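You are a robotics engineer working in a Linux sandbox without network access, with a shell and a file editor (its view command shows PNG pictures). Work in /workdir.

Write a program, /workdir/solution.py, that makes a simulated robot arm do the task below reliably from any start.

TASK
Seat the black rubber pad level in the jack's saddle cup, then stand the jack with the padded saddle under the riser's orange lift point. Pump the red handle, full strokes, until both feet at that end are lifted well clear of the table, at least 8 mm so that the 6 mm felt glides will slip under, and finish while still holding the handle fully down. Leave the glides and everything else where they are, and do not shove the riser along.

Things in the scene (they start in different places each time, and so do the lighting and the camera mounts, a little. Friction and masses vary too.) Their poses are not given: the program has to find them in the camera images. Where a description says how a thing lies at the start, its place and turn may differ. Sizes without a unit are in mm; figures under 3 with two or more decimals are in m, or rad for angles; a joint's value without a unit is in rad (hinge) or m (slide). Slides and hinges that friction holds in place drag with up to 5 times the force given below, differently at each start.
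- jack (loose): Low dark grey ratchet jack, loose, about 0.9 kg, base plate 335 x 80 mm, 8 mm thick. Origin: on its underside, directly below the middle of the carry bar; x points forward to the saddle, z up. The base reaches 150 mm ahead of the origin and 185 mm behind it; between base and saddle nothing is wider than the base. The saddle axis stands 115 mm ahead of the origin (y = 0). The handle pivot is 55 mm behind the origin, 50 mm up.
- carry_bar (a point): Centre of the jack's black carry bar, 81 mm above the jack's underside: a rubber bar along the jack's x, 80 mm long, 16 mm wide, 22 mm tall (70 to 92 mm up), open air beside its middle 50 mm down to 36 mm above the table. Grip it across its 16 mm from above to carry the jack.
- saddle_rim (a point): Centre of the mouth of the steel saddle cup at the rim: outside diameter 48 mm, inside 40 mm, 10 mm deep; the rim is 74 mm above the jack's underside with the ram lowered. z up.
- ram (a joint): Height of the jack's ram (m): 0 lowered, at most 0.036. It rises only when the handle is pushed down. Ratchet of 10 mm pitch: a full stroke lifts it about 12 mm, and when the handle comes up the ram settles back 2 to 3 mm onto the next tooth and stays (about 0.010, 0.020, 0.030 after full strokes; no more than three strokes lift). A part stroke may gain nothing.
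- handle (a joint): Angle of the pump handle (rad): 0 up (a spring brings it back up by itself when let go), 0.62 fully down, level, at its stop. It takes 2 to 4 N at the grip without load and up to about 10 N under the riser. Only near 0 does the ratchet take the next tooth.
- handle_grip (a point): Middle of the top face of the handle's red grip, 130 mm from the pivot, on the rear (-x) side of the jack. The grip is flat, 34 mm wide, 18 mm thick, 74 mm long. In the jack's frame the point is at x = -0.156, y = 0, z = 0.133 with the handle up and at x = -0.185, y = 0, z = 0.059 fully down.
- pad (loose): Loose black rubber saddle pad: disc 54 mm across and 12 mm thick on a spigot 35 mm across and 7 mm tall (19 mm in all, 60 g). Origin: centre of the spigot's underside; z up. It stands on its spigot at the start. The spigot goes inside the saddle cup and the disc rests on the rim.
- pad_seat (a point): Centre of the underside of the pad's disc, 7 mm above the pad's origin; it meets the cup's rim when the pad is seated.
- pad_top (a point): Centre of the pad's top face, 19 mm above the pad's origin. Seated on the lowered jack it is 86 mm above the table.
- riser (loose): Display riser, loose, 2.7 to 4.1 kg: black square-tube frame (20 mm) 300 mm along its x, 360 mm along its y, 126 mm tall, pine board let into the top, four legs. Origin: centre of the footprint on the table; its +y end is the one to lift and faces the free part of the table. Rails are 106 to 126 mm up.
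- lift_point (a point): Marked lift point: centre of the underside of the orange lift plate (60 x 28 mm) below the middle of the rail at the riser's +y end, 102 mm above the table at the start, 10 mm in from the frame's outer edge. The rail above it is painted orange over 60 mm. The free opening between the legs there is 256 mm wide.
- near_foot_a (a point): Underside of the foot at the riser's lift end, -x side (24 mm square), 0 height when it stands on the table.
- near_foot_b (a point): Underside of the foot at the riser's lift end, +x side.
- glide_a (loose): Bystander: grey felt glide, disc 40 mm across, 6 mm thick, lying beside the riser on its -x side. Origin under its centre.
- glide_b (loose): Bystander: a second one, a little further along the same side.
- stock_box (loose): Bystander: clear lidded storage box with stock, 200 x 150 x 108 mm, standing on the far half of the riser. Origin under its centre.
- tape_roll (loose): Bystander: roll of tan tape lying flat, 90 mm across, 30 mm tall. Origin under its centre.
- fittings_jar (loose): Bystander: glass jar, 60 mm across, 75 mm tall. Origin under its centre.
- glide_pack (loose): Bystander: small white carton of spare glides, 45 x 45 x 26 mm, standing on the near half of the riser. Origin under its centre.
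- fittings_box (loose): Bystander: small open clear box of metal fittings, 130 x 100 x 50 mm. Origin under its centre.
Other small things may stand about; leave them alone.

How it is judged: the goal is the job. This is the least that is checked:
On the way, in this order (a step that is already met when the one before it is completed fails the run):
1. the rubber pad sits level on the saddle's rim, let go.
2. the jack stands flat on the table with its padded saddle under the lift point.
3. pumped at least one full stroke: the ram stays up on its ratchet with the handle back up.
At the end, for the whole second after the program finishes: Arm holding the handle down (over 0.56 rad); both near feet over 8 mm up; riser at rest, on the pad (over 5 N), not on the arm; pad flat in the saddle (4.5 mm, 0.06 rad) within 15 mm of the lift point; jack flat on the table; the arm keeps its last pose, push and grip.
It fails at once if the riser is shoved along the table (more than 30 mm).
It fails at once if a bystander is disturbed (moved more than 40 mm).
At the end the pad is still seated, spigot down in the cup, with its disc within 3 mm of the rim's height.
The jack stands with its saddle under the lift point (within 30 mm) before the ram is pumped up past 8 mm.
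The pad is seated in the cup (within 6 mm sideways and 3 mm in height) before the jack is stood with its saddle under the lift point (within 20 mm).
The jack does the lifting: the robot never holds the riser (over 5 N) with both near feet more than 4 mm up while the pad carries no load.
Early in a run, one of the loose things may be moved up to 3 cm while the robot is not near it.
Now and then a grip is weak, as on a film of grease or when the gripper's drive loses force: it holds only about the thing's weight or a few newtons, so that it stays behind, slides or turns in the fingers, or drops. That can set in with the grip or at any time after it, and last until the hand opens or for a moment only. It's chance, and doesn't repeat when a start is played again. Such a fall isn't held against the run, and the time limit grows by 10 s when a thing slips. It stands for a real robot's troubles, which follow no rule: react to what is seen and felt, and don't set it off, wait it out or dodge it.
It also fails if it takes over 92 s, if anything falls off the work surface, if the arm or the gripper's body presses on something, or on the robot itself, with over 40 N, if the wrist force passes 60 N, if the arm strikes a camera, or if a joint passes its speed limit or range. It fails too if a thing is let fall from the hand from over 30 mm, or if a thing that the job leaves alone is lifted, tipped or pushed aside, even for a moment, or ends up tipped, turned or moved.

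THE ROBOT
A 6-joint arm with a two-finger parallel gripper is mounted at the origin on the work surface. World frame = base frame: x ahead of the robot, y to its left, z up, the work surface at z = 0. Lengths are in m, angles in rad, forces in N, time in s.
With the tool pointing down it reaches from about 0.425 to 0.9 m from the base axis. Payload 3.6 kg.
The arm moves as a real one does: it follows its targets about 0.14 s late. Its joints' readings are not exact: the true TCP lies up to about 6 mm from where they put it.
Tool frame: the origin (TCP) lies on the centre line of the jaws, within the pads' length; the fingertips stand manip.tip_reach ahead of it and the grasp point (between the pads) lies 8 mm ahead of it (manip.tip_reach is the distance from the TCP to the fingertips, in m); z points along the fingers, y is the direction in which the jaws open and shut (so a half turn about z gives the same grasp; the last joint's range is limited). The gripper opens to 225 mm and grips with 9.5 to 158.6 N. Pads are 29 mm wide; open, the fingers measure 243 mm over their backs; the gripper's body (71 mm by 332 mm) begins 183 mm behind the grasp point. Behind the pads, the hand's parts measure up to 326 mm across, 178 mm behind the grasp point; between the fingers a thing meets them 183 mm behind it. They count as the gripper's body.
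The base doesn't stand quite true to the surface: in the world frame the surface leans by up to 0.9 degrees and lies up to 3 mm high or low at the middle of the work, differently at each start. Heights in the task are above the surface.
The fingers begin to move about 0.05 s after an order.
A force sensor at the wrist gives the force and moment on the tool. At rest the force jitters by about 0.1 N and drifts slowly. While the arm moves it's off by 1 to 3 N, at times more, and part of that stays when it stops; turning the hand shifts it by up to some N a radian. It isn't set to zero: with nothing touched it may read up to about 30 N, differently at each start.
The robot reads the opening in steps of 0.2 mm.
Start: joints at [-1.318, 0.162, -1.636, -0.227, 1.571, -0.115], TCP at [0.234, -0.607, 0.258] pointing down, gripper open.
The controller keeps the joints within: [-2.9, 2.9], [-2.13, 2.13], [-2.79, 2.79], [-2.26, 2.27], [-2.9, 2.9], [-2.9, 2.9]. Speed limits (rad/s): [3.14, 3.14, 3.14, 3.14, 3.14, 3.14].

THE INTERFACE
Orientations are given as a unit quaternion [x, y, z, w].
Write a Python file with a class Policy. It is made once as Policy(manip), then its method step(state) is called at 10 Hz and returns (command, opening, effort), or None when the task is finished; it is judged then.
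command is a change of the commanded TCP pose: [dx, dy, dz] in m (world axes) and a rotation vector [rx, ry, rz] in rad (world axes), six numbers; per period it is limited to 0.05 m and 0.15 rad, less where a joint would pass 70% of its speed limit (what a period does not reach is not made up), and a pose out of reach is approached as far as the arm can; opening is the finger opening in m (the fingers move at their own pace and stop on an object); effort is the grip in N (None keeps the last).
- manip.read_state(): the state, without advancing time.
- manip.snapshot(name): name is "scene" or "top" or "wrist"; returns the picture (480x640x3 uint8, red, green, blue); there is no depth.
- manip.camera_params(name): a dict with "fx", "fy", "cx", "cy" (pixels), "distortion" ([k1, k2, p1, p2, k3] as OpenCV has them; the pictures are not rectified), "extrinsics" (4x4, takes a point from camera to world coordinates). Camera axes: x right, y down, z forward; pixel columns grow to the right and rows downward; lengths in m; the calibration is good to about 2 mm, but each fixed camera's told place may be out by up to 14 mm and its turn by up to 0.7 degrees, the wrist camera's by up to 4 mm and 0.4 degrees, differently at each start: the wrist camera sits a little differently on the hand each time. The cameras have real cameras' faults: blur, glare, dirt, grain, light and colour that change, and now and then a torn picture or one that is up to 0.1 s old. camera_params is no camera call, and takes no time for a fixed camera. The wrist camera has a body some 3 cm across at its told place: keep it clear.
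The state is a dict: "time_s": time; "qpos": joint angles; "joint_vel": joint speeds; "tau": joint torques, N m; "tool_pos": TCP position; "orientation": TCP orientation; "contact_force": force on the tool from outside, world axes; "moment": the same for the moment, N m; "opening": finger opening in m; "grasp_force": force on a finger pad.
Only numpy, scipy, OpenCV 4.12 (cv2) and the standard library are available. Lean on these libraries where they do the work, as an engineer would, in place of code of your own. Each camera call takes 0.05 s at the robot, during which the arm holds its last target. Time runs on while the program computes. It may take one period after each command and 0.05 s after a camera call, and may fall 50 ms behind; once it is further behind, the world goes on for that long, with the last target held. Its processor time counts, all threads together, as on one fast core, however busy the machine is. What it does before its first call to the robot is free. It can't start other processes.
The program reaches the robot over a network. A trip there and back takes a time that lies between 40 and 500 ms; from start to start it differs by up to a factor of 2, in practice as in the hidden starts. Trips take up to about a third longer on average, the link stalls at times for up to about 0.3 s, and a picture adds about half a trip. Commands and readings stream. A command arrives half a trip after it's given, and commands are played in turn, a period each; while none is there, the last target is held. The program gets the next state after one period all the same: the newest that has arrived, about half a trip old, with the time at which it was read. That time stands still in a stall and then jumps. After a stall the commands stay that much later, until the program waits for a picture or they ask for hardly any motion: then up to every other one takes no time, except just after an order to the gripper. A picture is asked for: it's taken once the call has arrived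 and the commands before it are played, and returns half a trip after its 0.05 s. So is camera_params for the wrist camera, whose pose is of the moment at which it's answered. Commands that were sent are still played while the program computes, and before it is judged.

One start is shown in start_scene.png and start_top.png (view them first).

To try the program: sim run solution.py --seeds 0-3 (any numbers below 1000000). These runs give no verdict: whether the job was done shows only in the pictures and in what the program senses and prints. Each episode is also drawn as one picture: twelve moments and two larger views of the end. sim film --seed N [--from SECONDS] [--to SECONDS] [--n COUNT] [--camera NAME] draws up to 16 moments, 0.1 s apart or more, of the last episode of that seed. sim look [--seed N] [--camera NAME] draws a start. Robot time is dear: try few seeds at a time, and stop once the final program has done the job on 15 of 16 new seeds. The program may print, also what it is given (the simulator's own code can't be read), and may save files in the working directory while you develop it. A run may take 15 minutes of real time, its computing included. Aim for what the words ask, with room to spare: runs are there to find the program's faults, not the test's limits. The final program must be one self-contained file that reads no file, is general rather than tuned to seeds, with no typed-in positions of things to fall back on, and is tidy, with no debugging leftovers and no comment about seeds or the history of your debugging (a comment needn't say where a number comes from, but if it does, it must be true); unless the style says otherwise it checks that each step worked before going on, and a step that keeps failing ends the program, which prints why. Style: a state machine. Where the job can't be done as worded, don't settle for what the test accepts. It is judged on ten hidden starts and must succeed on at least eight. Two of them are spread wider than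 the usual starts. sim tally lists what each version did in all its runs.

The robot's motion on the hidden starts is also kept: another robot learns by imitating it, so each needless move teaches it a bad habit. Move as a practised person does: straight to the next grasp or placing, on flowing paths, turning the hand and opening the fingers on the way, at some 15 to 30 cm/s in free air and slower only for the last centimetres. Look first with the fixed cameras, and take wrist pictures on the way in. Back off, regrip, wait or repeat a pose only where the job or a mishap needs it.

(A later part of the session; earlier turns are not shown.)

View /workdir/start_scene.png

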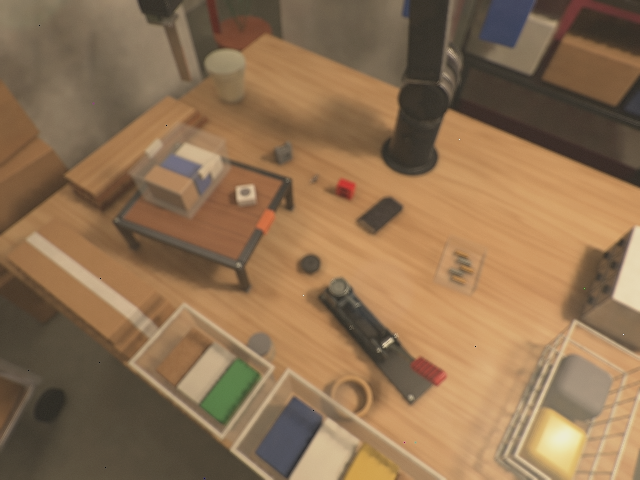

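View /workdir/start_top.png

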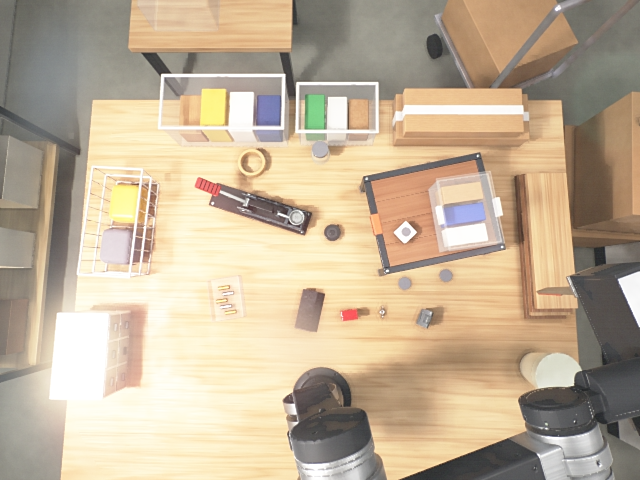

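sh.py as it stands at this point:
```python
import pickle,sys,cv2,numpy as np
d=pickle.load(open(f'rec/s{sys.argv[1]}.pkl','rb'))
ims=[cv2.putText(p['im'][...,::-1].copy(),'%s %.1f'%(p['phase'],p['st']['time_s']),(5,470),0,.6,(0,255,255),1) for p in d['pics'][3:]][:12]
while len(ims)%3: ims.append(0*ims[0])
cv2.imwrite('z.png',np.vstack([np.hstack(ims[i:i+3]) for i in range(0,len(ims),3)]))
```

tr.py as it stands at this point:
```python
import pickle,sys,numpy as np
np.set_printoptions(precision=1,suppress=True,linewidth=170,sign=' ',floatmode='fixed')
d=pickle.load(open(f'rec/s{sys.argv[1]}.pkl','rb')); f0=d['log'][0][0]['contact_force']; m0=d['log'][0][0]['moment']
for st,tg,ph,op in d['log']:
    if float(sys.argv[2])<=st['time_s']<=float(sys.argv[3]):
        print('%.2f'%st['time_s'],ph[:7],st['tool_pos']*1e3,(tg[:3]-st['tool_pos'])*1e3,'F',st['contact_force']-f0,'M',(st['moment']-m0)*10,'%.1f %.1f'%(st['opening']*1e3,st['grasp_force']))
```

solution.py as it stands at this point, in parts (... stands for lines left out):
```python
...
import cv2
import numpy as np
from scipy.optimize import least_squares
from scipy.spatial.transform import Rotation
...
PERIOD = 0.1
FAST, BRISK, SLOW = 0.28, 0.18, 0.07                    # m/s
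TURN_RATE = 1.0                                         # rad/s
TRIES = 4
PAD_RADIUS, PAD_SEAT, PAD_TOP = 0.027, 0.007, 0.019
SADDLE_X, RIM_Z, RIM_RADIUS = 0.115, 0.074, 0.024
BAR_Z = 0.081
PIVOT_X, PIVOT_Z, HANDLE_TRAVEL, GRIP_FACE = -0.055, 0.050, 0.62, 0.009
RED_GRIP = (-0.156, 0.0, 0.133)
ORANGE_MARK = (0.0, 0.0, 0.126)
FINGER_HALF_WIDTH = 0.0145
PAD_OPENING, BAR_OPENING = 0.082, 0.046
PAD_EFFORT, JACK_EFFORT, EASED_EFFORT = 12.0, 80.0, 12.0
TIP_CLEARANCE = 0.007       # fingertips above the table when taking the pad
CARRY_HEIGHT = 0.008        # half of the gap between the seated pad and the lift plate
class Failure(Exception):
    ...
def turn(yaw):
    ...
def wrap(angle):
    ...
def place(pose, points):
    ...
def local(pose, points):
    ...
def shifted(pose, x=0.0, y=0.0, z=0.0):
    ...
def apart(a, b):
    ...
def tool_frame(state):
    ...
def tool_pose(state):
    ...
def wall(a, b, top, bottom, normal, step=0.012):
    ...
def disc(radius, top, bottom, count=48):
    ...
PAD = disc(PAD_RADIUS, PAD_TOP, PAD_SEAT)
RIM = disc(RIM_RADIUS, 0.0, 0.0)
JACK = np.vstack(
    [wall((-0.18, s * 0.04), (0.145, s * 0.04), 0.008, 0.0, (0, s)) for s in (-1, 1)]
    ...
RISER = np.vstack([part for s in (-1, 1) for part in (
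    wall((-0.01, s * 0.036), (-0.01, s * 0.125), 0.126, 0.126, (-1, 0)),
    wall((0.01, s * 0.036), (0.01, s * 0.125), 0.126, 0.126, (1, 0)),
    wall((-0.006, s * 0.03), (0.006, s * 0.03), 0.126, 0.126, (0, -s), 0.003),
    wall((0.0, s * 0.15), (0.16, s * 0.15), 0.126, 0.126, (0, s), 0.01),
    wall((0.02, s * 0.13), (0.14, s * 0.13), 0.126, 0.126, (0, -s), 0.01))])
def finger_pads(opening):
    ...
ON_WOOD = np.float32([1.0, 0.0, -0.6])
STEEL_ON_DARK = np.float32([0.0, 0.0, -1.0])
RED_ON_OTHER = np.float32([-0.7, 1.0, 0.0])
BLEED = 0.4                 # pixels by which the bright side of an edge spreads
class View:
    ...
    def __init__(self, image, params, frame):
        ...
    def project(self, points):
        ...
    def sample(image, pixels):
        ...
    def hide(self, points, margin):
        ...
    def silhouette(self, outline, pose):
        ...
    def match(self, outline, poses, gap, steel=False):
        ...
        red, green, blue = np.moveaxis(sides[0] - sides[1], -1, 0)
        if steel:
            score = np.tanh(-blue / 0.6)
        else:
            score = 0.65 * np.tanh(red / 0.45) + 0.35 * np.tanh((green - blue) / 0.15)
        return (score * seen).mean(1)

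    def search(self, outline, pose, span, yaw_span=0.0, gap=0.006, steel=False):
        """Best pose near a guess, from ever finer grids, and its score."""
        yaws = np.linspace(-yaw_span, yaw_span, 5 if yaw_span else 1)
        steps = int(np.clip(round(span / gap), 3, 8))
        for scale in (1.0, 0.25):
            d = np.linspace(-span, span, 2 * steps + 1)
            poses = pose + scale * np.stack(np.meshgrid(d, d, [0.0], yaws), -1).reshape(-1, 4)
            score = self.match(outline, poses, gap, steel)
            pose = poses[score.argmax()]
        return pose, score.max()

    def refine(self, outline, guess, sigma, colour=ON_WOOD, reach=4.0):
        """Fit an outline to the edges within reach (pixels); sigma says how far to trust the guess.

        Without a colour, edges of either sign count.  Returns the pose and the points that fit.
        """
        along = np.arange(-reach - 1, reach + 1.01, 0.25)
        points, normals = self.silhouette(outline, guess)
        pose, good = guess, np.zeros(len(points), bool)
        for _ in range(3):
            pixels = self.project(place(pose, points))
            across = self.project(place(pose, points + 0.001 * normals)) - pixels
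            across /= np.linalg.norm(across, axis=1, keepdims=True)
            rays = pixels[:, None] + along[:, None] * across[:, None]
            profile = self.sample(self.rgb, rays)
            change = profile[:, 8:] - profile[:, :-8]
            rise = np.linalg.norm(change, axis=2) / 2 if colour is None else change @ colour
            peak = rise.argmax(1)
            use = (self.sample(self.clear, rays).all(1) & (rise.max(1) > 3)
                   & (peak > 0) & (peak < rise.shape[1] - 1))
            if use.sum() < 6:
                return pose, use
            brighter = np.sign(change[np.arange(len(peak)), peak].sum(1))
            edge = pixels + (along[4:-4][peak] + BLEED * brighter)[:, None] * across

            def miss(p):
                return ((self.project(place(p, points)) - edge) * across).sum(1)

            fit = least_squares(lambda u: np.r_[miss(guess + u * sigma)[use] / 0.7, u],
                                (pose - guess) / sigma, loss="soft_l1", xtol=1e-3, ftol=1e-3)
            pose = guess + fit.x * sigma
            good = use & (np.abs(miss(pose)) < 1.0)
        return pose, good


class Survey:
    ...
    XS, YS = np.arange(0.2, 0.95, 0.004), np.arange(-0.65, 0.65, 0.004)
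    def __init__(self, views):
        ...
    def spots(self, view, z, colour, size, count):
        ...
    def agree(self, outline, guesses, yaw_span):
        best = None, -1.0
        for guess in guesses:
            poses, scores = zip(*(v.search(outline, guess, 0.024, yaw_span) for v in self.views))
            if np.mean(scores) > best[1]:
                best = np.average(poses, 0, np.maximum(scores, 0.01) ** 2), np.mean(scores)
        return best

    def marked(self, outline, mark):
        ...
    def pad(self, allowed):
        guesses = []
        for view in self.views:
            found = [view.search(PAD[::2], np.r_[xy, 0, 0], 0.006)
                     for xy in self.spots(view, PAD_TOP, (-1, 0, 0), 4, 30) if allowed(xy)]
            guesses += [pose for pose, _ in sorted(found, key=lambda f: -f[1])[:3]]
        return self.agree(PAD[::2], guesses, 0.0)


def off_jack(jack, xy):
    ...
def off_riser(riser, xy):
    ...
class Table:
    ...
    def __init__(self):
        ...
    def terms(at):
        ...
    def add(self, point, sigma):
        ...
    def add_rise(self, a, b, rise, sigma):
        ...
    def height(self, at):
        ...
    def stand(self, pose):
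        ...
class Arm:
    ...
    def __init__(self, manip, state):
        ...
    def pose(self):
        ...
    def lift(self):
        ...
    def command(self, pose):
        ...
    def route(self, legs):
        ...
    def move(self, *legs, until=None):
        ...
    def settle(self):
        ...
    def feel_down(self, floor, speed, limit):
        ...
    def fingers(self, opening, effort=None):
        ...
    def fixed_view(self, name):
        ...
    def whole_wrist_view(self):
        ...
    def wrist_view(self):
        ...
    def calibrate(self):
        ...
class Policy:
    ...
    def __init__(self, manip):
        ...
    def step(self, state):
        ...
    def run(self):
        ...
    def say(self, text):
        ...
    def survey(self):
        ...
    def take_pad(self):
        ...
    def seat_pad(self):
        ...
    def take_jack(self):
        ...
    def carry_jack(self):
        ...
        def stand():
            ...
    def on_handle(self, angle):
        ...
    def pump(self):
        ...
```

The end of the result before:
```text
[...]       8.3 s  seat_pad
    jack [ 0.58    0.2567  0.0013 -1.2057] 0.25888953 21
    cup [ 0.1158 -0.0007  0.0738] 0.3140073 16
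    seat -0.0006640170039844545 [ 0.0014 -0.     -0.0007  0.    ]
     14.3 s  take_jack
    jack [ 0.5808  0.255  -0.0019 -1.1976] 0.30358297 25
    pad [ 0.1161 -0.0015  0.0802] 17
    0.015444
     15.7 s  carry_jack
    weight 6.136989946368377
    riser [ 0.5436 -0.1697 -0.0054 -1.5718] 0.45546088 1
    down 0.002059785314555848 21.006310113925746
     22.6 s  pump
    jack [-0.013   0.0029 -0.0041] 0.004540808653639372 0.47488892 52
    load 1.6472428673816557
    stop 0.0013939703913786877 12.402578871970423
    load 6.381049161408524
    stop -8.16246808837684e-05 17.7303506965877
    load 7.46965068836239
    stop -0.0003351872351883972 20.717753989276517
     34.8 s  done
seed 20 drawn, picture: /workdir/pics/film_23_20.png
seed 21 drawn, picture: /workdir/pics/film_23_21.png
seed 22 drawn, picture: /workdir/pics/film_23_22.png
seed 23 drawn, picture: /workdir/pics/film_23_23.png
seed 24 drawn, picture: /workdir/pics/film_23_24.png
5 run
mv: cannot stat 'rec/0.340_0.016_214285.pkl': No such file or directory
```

```bash
cd /workdir; ls rec; python3 sh.py 20; python3 tr.py 20 9.8 21.5 | awk 'NR%2'; cp z.png z1.png; python3 sh.py 24
```

View /workdir/z1.png

View /workdir/z.png

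```text
s20.pkl
s21.pkl
s22.pkl
s23.pkl
s24.pkl
s3.pkl
9.80 take_pa [ 437.5 -118.5   18.4] [ 0.3 -0.3  7.0] F [ 3.6 -1.9  4.8] M [ -6.2 -14.6  -1.3] 82.0 2.1
10.00 take_pa [ 433.8 -116.8   20.3] [ 4.0 -2.0  5.1] F [-0.3  0.4  0.2] M [ 0.3  0.3 -0.4] 82.0 0.0
10.20 take_pa [ 436.6 -118.1   24.5] [ 1.3 -0.7  0.9] F [ 0.3  0.8  0.4] M [ 0.7  0.2 -0.8] 63.0 0.0
10.55 seat_pa [ 437.6 -119.0   25.7] [-0.1  4.0 10.7] F [ 0.2  0.2 -0.4] M [ 0.2 -0.1 -0.6] 53.7 7.3
10.75 seat_pa [ 437.3 -118.9   30.0] [-2.5 35.9 31.3] F [ 0.3 -0.1 -1.2] M [ 0.2 -0.2 -0.5] 53.7 7.2
10.95 seat_pa [ 436.3 -104.0   49.1] [-5.7 71.3 35.3] F [ 0.5 -2.3 -0.5] M [-2.3 -0.3 -0.5] 20.6 0.0
11.15 seat_pa [433.4 -61.5  73.3] [-7.0 79.7 34.3] F [ 0.4  0.1  0.5] M [-0.2 -0.2 -0.7] 0.4 0.0
11.35 seat_pa [429.4 -11.0  96.3] [-7.0 76.6 29.6] F [ 0.2  0.4  0.7] M [ 0.3 -0.1 -1.1] 0.4 0.0
11.55 seat_pa [ 425.4   38.5  117.7] [-6.3 65.5 14.8] F [ 0.8 -0.8  1.1] M [ 0.8 -0.0 -1.1] 0.4 0.0
11.75 seat_pa [ 421.9   81.4  130.3] [-5.7 58.3  5.2] F [ 0.2  1.0  1.1] M [ 0.9  0.1 -1.3] 0.4 0.0
11.95 seat_pa [ 419.6  118.4  137.4] [-6.2 54.4  0.9] F [-0.2  0.8  1.3] M [ 0.4  0.1 -1.5] 0.4 0.0
12.15 seat_pa [ 417.0  153.6  141.1] [-4.6 32.1 -1.7] F [ 0.8  0.6 -0.0] M [ 0.9  0.2 -1.6] 0.4 0.0
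12.35 seat_pa [ 414.9  177.7  143.2] [-2.6  8.2 -3.8] F [ 0.4  0.6  0.8] M [ 1.9  0.4 -1.8] 0.4 0.0
12.55 seat_pa [ 413.5  184.2  141.9] [-1.1  1.7 -2.5] F [ 0.2  0.3  0.1] M [ 0.5  0.1 -1.7] 0.4 0.0
12.95 seat_pa [ 412.4  185.6  140.0] [-1.7 -2.8 -3.6] F [ 0.5  0.1  0.4] M [ 0.2 -0.1 -1.8] 0.4 0.0
13.15 seat_pa [ 412.3  185.7  139.9] [ -6.3 -11.4 -12.0] F [ 0.4 -0.0  0.1] M [ 0.3 -0.1 -1.5] 0.4 0.0
13.35 seat_pa [ 408.8  180.2  132.7] [ -7.3 -14.3 -14.0] F [ 0.3  0.7  0.4] M [ 0.7 -0.4 -1.8] 0.4 0.0
13.55 seat_pa [ 403.3  170.3  122.8] [ -3.4  -7.3 -13.6] F [ 0.2  0.2  0.5] M [ 0.0 -0.1 -1.7] 0.4 0.0
13.76 seat_pa [ 401.1  164.1  115.7] [ -1.2  -1.1 -12.3] F [ 0.3 -0.4  1.2] M [ 0.1  0.3 -1.8] 0.4 0.0
13.95 seat_pa [ 400.6  162.9  108.2] [-0.9  0.0 -6.4] F [ 0.1  0.2 -0.3] M [ 0.2  0.1 -1.7] 0.4 0.0
14.15 seat_pa [ 400.2  162.8  103.9] [-0.7  0.3 -4.1] F [ 0.5  0.2 -0.1] M [ 0.3 -0.2 -1.8] 0.4 0.0
14.35 seat_pa [ 399.8  162.7  101.5] [-0.3  0.5 -3.7] F [ 0.8  0.5  0.2] M [ 0.4 -0.1 -2.0] 0.4 0.0
14.55 seat_pa [ 399.7  162.7   99.4] [-0.0  0.7 -3.6] F [ 0.4  0.2  0.2] M [ 0.3 -0.1 -1.8] 0.4 0.0
14.75 seat_pa [ 399.8  162.7   97.4] [-0.0  0.8 -3.5] F [ 0.8  0.3  0.4] M [ 0.2 -0.2 -1.9] 0.4 0.0
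14.95 seat_pa [ 400.0  162.7   95.4] [-0.2  0.9 -3.5] F [ 0.4  0.1  0.6] M [ 0.3 -0.1 -1.7] 0.4 0.0
15.15 seat_pa [ 400.0  162.8   93.4] [-0.4  1.0 -3.5] F [ 0.5 -0.1  0.6] M [ 0.2 -0.2 -1.7] 0.4 0.0
15.35 seat_pa [ 400.1  162.8   91.4] [-0.5  1.1 -3.5] F [ 0.5  0.1  0.6] M [ 0.3 -0.0 -1.8] 0.4 0.0
15.55 seat_pa [ 399.8  163.3   89.4] [-0.2  0.5 -3.5] F [ 0.3  0.2  0.3] M [ 0.4 -0.2 -1.6] 0.4 0.0
15.75 seat_pa [ 399.8  163.5   87.4] [-0.1 -0.1 -3.6] F [ 0.4 -0.9  1.5] M [-2.3 -0.3 -1.8] 0.4 0.4
15.95 seat_pa [ 399.8  163.5   85.5] [ 0.1 -0.6  0.0] F [ 0.8 -1.7  2.8] M [-5.8 -1.0 -1.8] 0.4 1.0
16.15 seat_pa [ 399.8  163.5   84.1] [ 0.1 -0.6  1.4] F [ 0.5 -2.1  2.6] M [-7.0 -1.3 -1.9] 0.4 1.1
16.35 seat_pa [ 398.4  163.2   83.2] [ 1.5 -0.2  2.3] F [ 2.9 -2.4  8.4] M [-7.2 -8.7 -1.9] 11.1 11.6
16.55 seat_pa [ 398.4  163.2   83.2] [ 1.5 -0.3  2.3] F [ 2.9 -2.4  8.2] M [-7.6 -7.7 -1.9] 11.1 11.7
16.75 seat_pa [ 398.4  163.2   83.2] [ 1.5 -0.2  2.3] F [ 2.5 -2.3  8.4] M [-7.6 -7.8 -1.7] 11.1 11.7
16.95 seat_pa [ 398.4  163.2   83.2] [ 1.5 -0.2  2.3] F [ 2.8 -2.3  8.3] M [-7.6 -7.8 -2.0] 11.1 11.7
17.15 seat_pa [ 398.4  163.2   83.2] [ 1.5 -0.2  2.3] F [ 2.6 -2.1  8.4] M [-7.5 -7.9 -1.8] 11.1 11.7
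17.35 seat_pa [ 398.4  163.2   83.2] [ 1.5 -0.2  2.3] F [ 2.8 -2.4  8.4] M [-7.8 -7.7 -2.0] 11.1 11.7
17.55 seat_pa [ 398.4  163.2   83.2] [ 1.5 -0.2  2.3] F [ 2.7 -2.4  8.4] M [-7.5 -7.8 -1.8] 11.1 11.7
17.75 seat_pa [ 398.4  163.2   83.2] [ 1.5 -0.2  2.3] F [ 2.6 -2.3  8.3] M [-7.5 -7.8 -1.9] 11.1 11.7
17.95 seat_pa [ 398.4  163.2   83.2] [ 1.5 -0.2  2.3] F [ 2.6 -2.2  8.4] M [-7.4 -7.7 -1.8] 11.1 11.7
18.15 seat_pa [ 398.4  163.2   83.2] [ 1.5 -0.2  2.3] F [ 2.7 -2.3  8.5] M [-7.6 -7.8 -1.8] 11.1 11.7
18.35 seat_pa [ 398.4  163.2   83.2] [ 1.5 -0.2  2.3] F [ 2.5 -2.3  8.5] M [-7.6 -7.8 -1.9] 11.1 11.7
18.55 seat_pa [ 398.4  163.2   83.2] [ 1.5 -0.3  5.3] F [ 2.8 -2.2  8.5] M [-7.6 -7.8 -1.8] 11.1 11.7
18.75 seat_pa [ 397.4  163.1   83.3] [  4.0   3.0  26.2] F [ 3.5  1.8  4.3] M [  6.8 -11.0  -2.5] 11.1 11.9
18.95 seat_pa [ 395.9  162.7   93.6] [ 16.3  25.1  30.9] F [ 1.1  0.3 -7.4] M [-0.4 -0.7 -1.7] 11.3 12.4
19.15 seat_pa [ 402.8  173.5  114.0] [ 25.1  46.3  15.5] F [-0.2 -2.5 -8.0] M [-7.4  3.2 -1.7] 11.7 13.9
19.35 seat_pa [ 417.9  201.1  126.0] [ 20.4  39.8   6.8] F [-0.5 -1.0 -4.6] M [-4.3  1.5 -1.8] 11.9 12.6
19.55 seat_pa [ 431.7  228.8  130.9] [  7.9  14.7   2.4] F [ 1.2  0.2 -5.1] M [-1.3  0.6 -1.8] 12.1 11.9
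19.75 take_ja [ 438.5  241.4  133.4] [ 2.1  4.4 -1.7] F [ 1.1  0.4 -5.5] M [-1.3  0.2 -1.7] 12.1 11.4
20.10 take_ja [ 439.3  243.5  133.1] [  9.5  20.4 -14.4] F [-0.1 -0.9 -4.5] M [-3.7  0.9 -1.8] 12.3 11.5
20.30 take_ja [ 442.8  253.0  125.4] [ 14.0  28.6 -26.8] F [-0.6 -1.4 -3.6] M [-4.4  1.7 -1.5] 12.1 12.5
20.50 take_ja [ 452.4  273.0  108.8] [  5.3  10.6 -28.1] F [ 0.8  0.1 -3.9] M [ 1.5 -1.1 -1.7] 12.1 14.7
20.70 take_ja [ 461.4  284.5   93.5] [ -3.7  -0.9 -18.5] F [ 1.1 -0.1 -2.9] M [ 3.1 -1.9 -1.0] 12.5 15.6
20.90 carry_j [ 464.0  286.0   83.6] [-6.3 -2.3 -8.0] F [-9.9 -7.1 42.9] M [-21.9  32.7   0.1] 15.2 64.7
21.10 carry_j [ 465.9  286.8   83.6] [-8.2 -3.2 -3.3] F [-10.3  -7.0  47.7] M [-22.6  36.1   1.1] 15.6 66.8
21.30 carry_j [ 463.5  285.8   81.7] [-5.8 -2.2  1.3] F [ 1.6  2.5  2.1] M [ 8.1 -3.6 -1.8] 2.2 1.2
21.50 carry_j [ 458.1  283.4   80.5] [-0.1 -2.7  2.6] F [ 1.4  1.5 -1.0] M [ 4.4 -4.1 -1.9] 0.4 0.8
```

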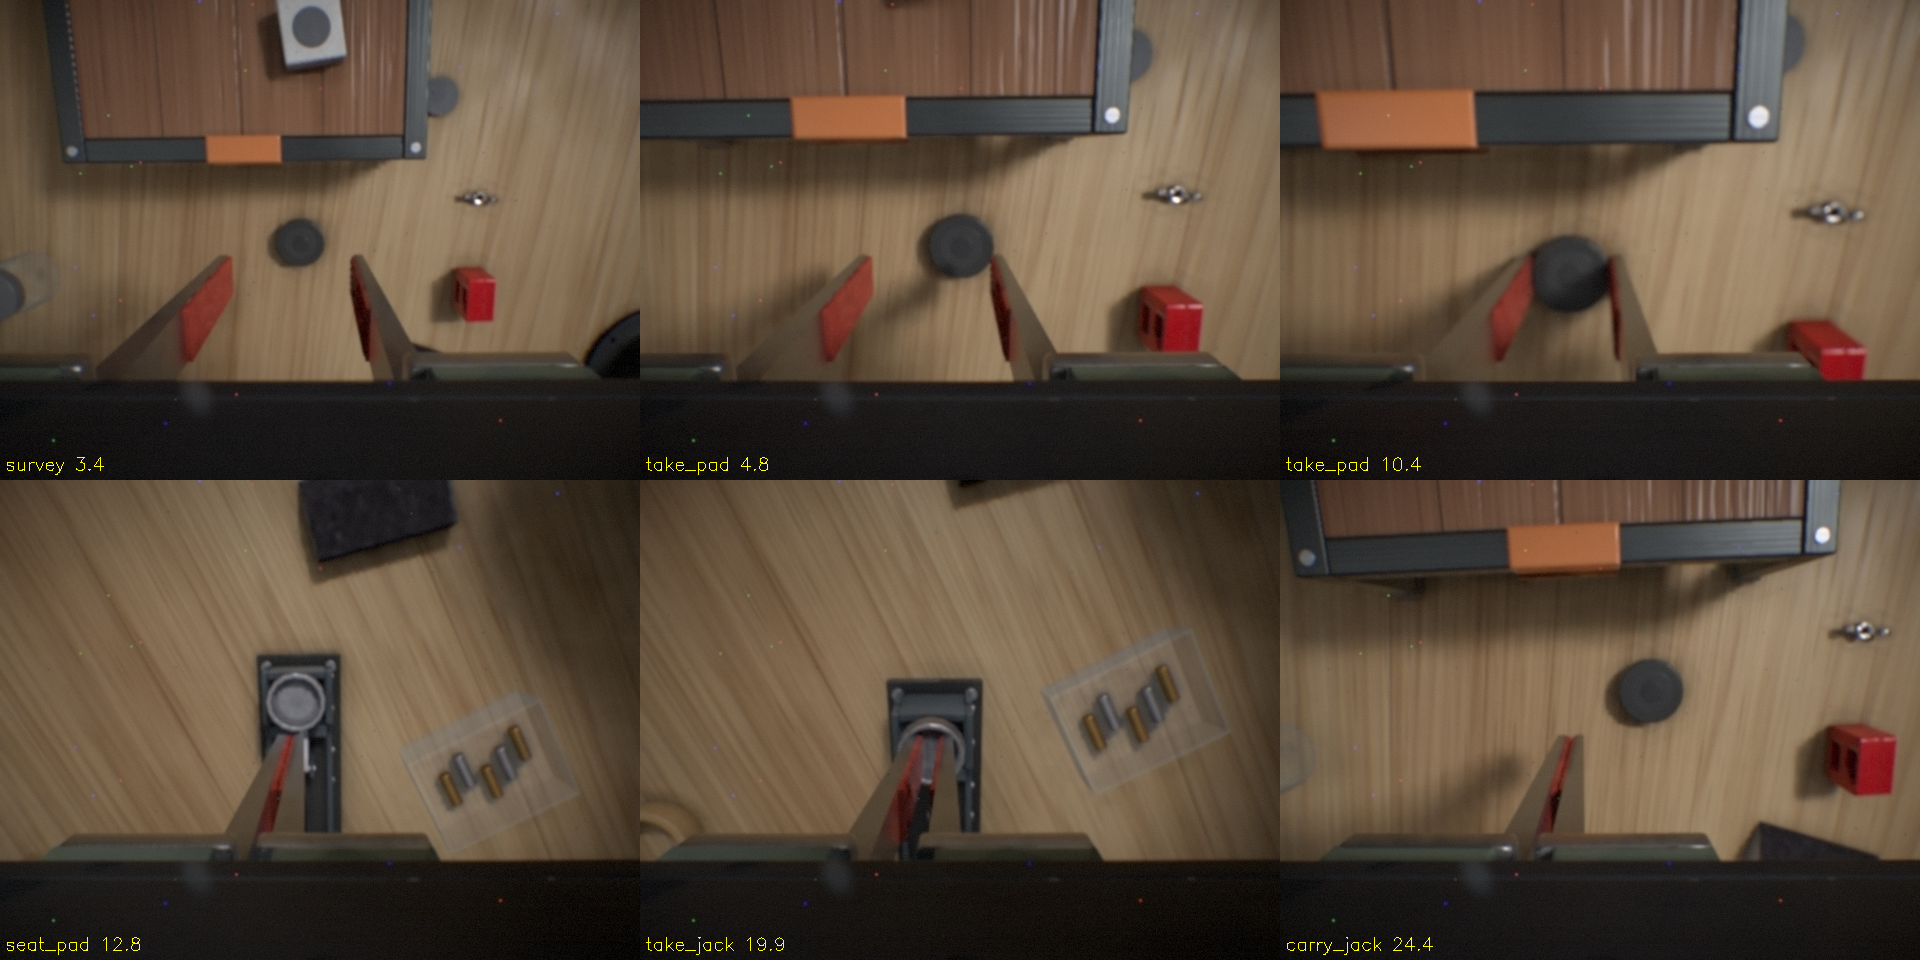

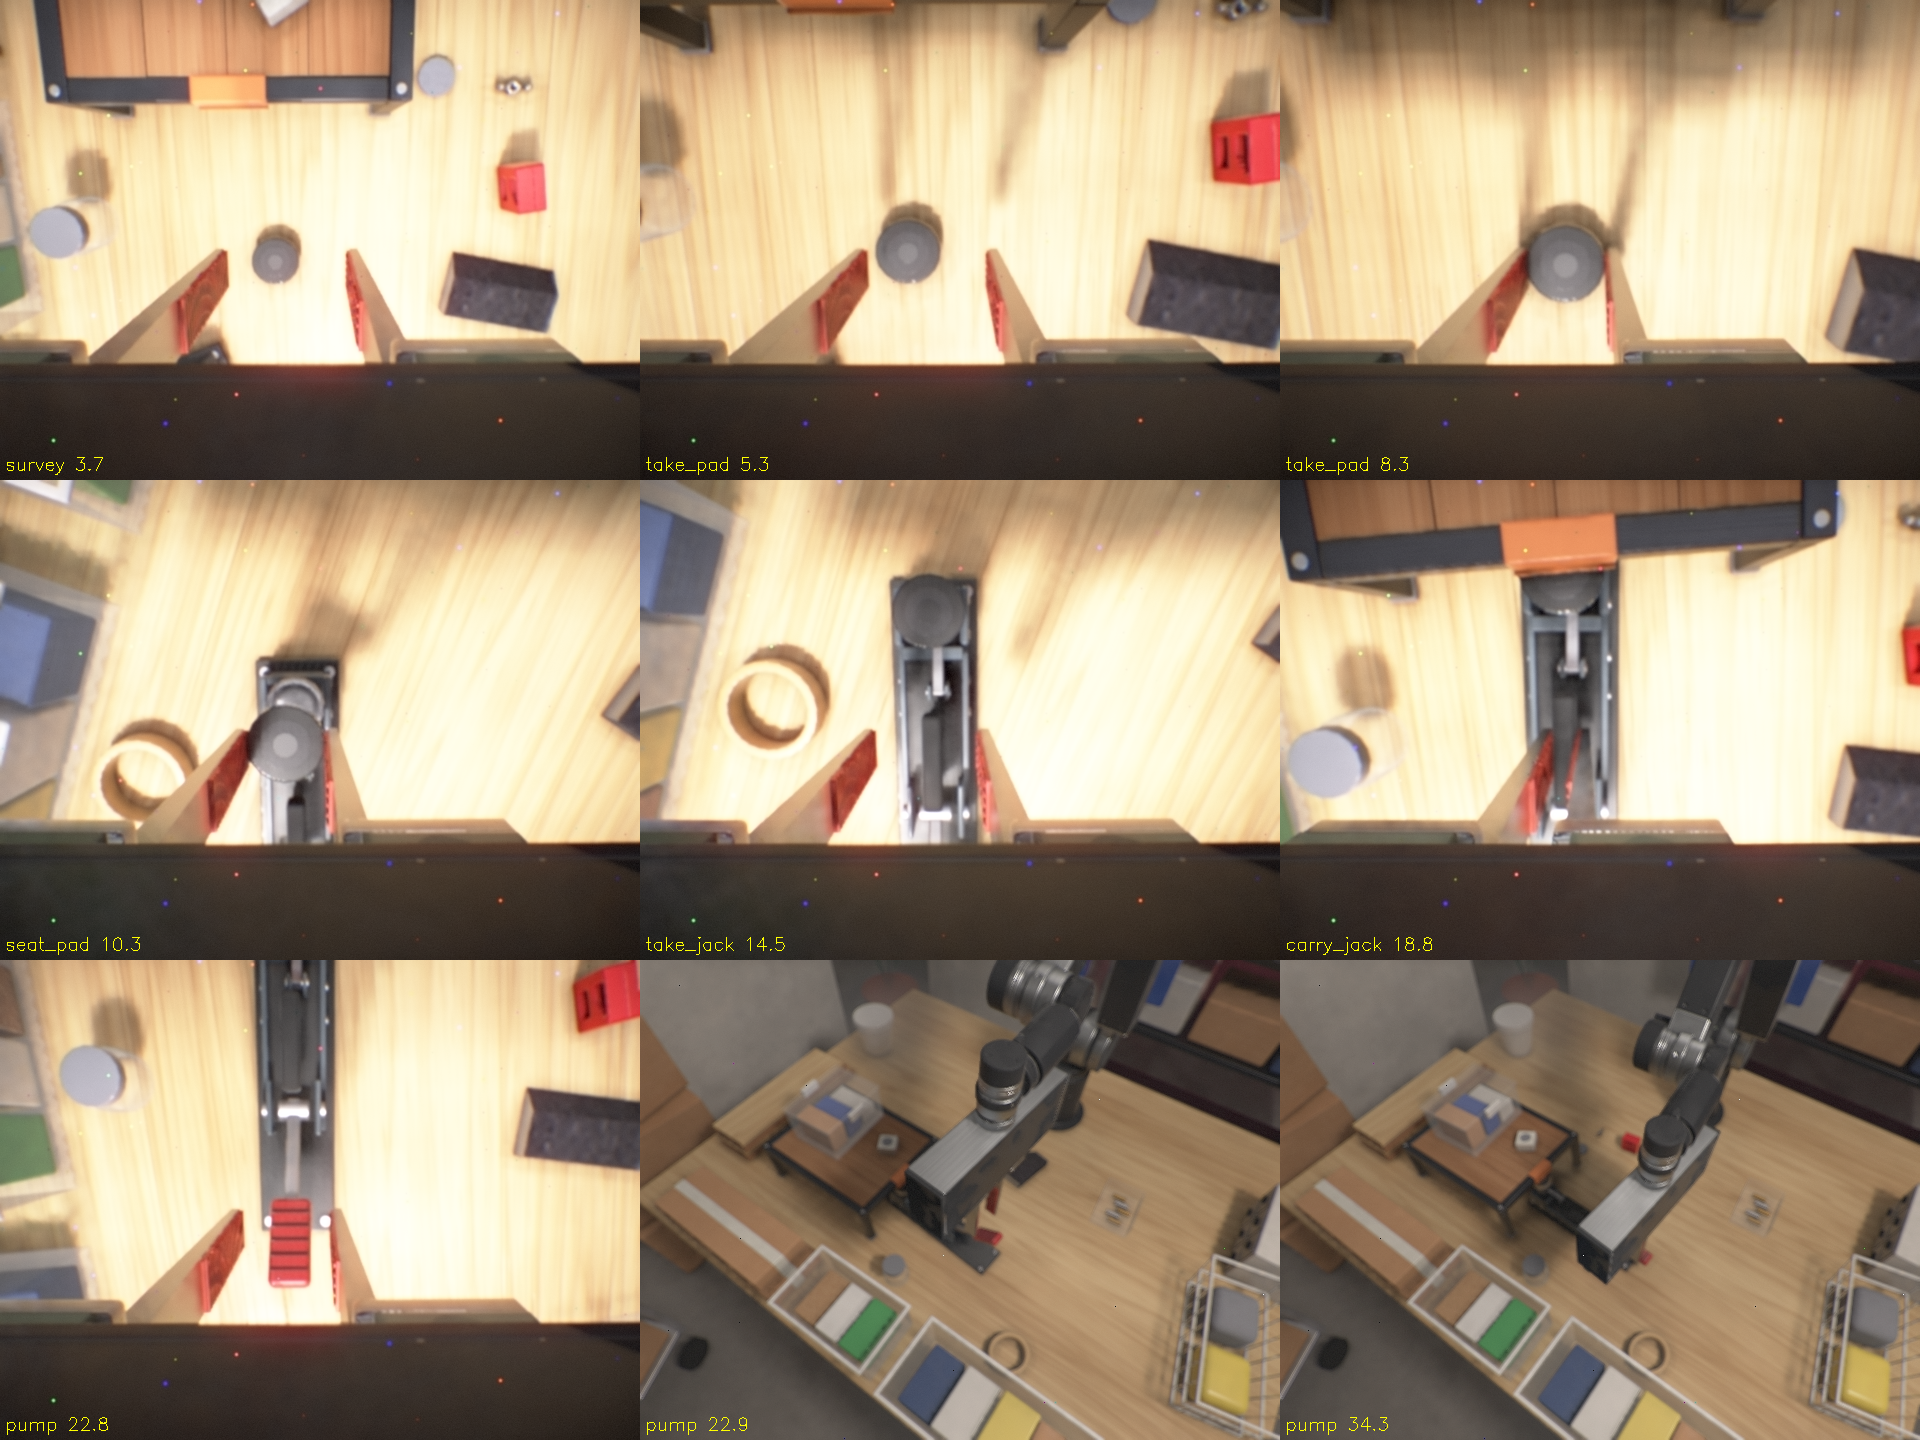

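```bash
cd /workdir; python3 - <<'E'
s=open('solution.py').read()
a=s.index("    def search("); b=s.index("    def refine(")
s=s[:a]+'''    def search(self, outline, pose, span, yaw_span=0.0, gap=0.006, finest=0.002, steel=False):
        """Best pose near a guess, from ever finer grids, and its score."""
        while True:
            d = np.linspace(-span, span, 2 * int(np.clip(round(span / gap), 3, 9)) + 1)
            yaws = np.linspace(-yaw_span, yaw_span, 7 if yaw_span else 1)
            poses = pose + np.stack(np.meshgrid(d, d, [0.0], yaws), -1).reshape(-1, 4)
            score = self.match(outline, poses, gap, steel)
            pose = poses[score.argmax()]
            if d[1] - d[0] < finest:
                return pose, score.max()
            span, yaw_span, gap = 1.3 * (d[1] - d[0]), yaw_span / 2, max(gap / 2, finest)

'''+s[b:]
s=s.replace("v.search(outline, guess, 0.024, yaw_span)","v.search(outline, guess, 0.024, yaw_span, finest=0.005)").replace("np.r_[xy, 0, 0], 0.006)","np.r_[xy, 0, 0], 0.006, finest=0.005)")
open('solution.py','w').write(s)
E
cat > off.py <<'E'
import pickle,cv2,numpy as np,solution as S
from solution import *
np.set_printoptions(precision=1,suppress=True,linewidth=170)
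class M:
    tip_reach=.019
    def snapshot(s,n): return s.p['im']
    def read_state(s): return s.p['st']
def load(seed):
    d=pickle.load(open(f'rec/s{seed}.pkl','rb'))
    arm=Arm.__new__(Arm); arm.manip=M(); arm.cameras=d['cams']; arm.mount=d['mount']
    def view(i):
        arm.manip.p=d['pics'][i]; v=arm.wrist_view(); v.im=d['pics'][i]['im']; return v,d['pics'][i]['est']
    return d,arm,view
def draw(v,fits,c=None,size=(640,480),k=3):
    big=cv2.resize(v.im,None,fx=k,fy=k,interpolation=cv2.INTER_CUBIC)[...,::-1].copy()
    g=128/max(big.mean(),40); big=np.clip(big*g,0,255).astype('u1')
    big[cv2.resize(v.clear,None,fx=k,fy=k,interpolation=0)==0]//=np.uint8([1,2,2])
    for M_,q,good in fits:
        P,N=v.silhouette(M_,q)
        for u,ok in zip(v.project(place(q,P)),good): cv2.circle(big,tuple(np.rint((u+.5)*k-.5).astype(int).tolist()),2,(0,255,0) if ok else (0,0,255),-1)
    if c is None: return big
    return cv2.getRectSubPix(big,size,tuple(v.project(np.array(c))*k))
E
cat > t5.py <<'E'
from off import *
rows=[]
for seed in (3,20,21,22,23,24):
    d,arm,view=load(seed); row=[]
    for i in (3,4,8):
        v,e=view(i)
        q,s=v.search(RISER,e['riser'],.045,.06)
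        q,g=v.refine(RISER,q,(.005,.005,.008,.03),reach=5)
        print(seed,i,q*1e3,'%.2f'%s,g.sum())
        if i!=4: row.append(draw(v,[(RISER,q,g)],k=1.5)[:260])
    rows.append(np.hstack(row))
cv2.imwrite('z.png',np.vstack(rows))
E
python3 t5.py
```

View /workdir/z.png

```text
3 3 [  519.7  -209.1    -9.3 -1390.8] 0.49 64
3 4 [  518.5  -209.4    -6.2 -1393.7] 0.41 38
3 8 [  519.4  -209.7    -5.7 -1393.2] 0.40 40
20 3 [  509.7  -204.3    -0.8 -1422. ] 0.56 61
20 4 [  509.6  -205.5    -0.  -1420.7] 0.33 34
20 8 [  509.6  -206.7    -0.7 -1422.4] 0.31 28
21 3 [  583.8  -180.4    -5.6 -1703.7] 0.58 68
21 4 [  584.8  -181.3    -1.1 -1701.6] 0.41 47
21 8 [  584.6  -181.3    -0.3 -1696.6] 0.40 45
22 3 [  515.6  -199.     -4.9 -1443.7] 0.53 58
22 4 [  460.1  -254.4    -4.9 -1548.1] 0.00 0
22 8 [  516.5  -199.1    -4.3 -1440.7] 0.41 29
23 3 [  561.   -155.     -2.7 -1720.5] 0.30 36
23 4 [  589.2  -123.1    -0.8 -1775.7] 0.07 6
23 8 [  561.2  -155.6     1.6 -1712.6] 0.30 35
24 3 [  547.8  -171.1    -5.4 -1572. ] 0.50 51
24 4 [  584.4  -149.7   -12.3 -1522.3] 0.07 7
24 8 [  547.1  -172.6    -3.9 -1570.6] 0.43 41
```

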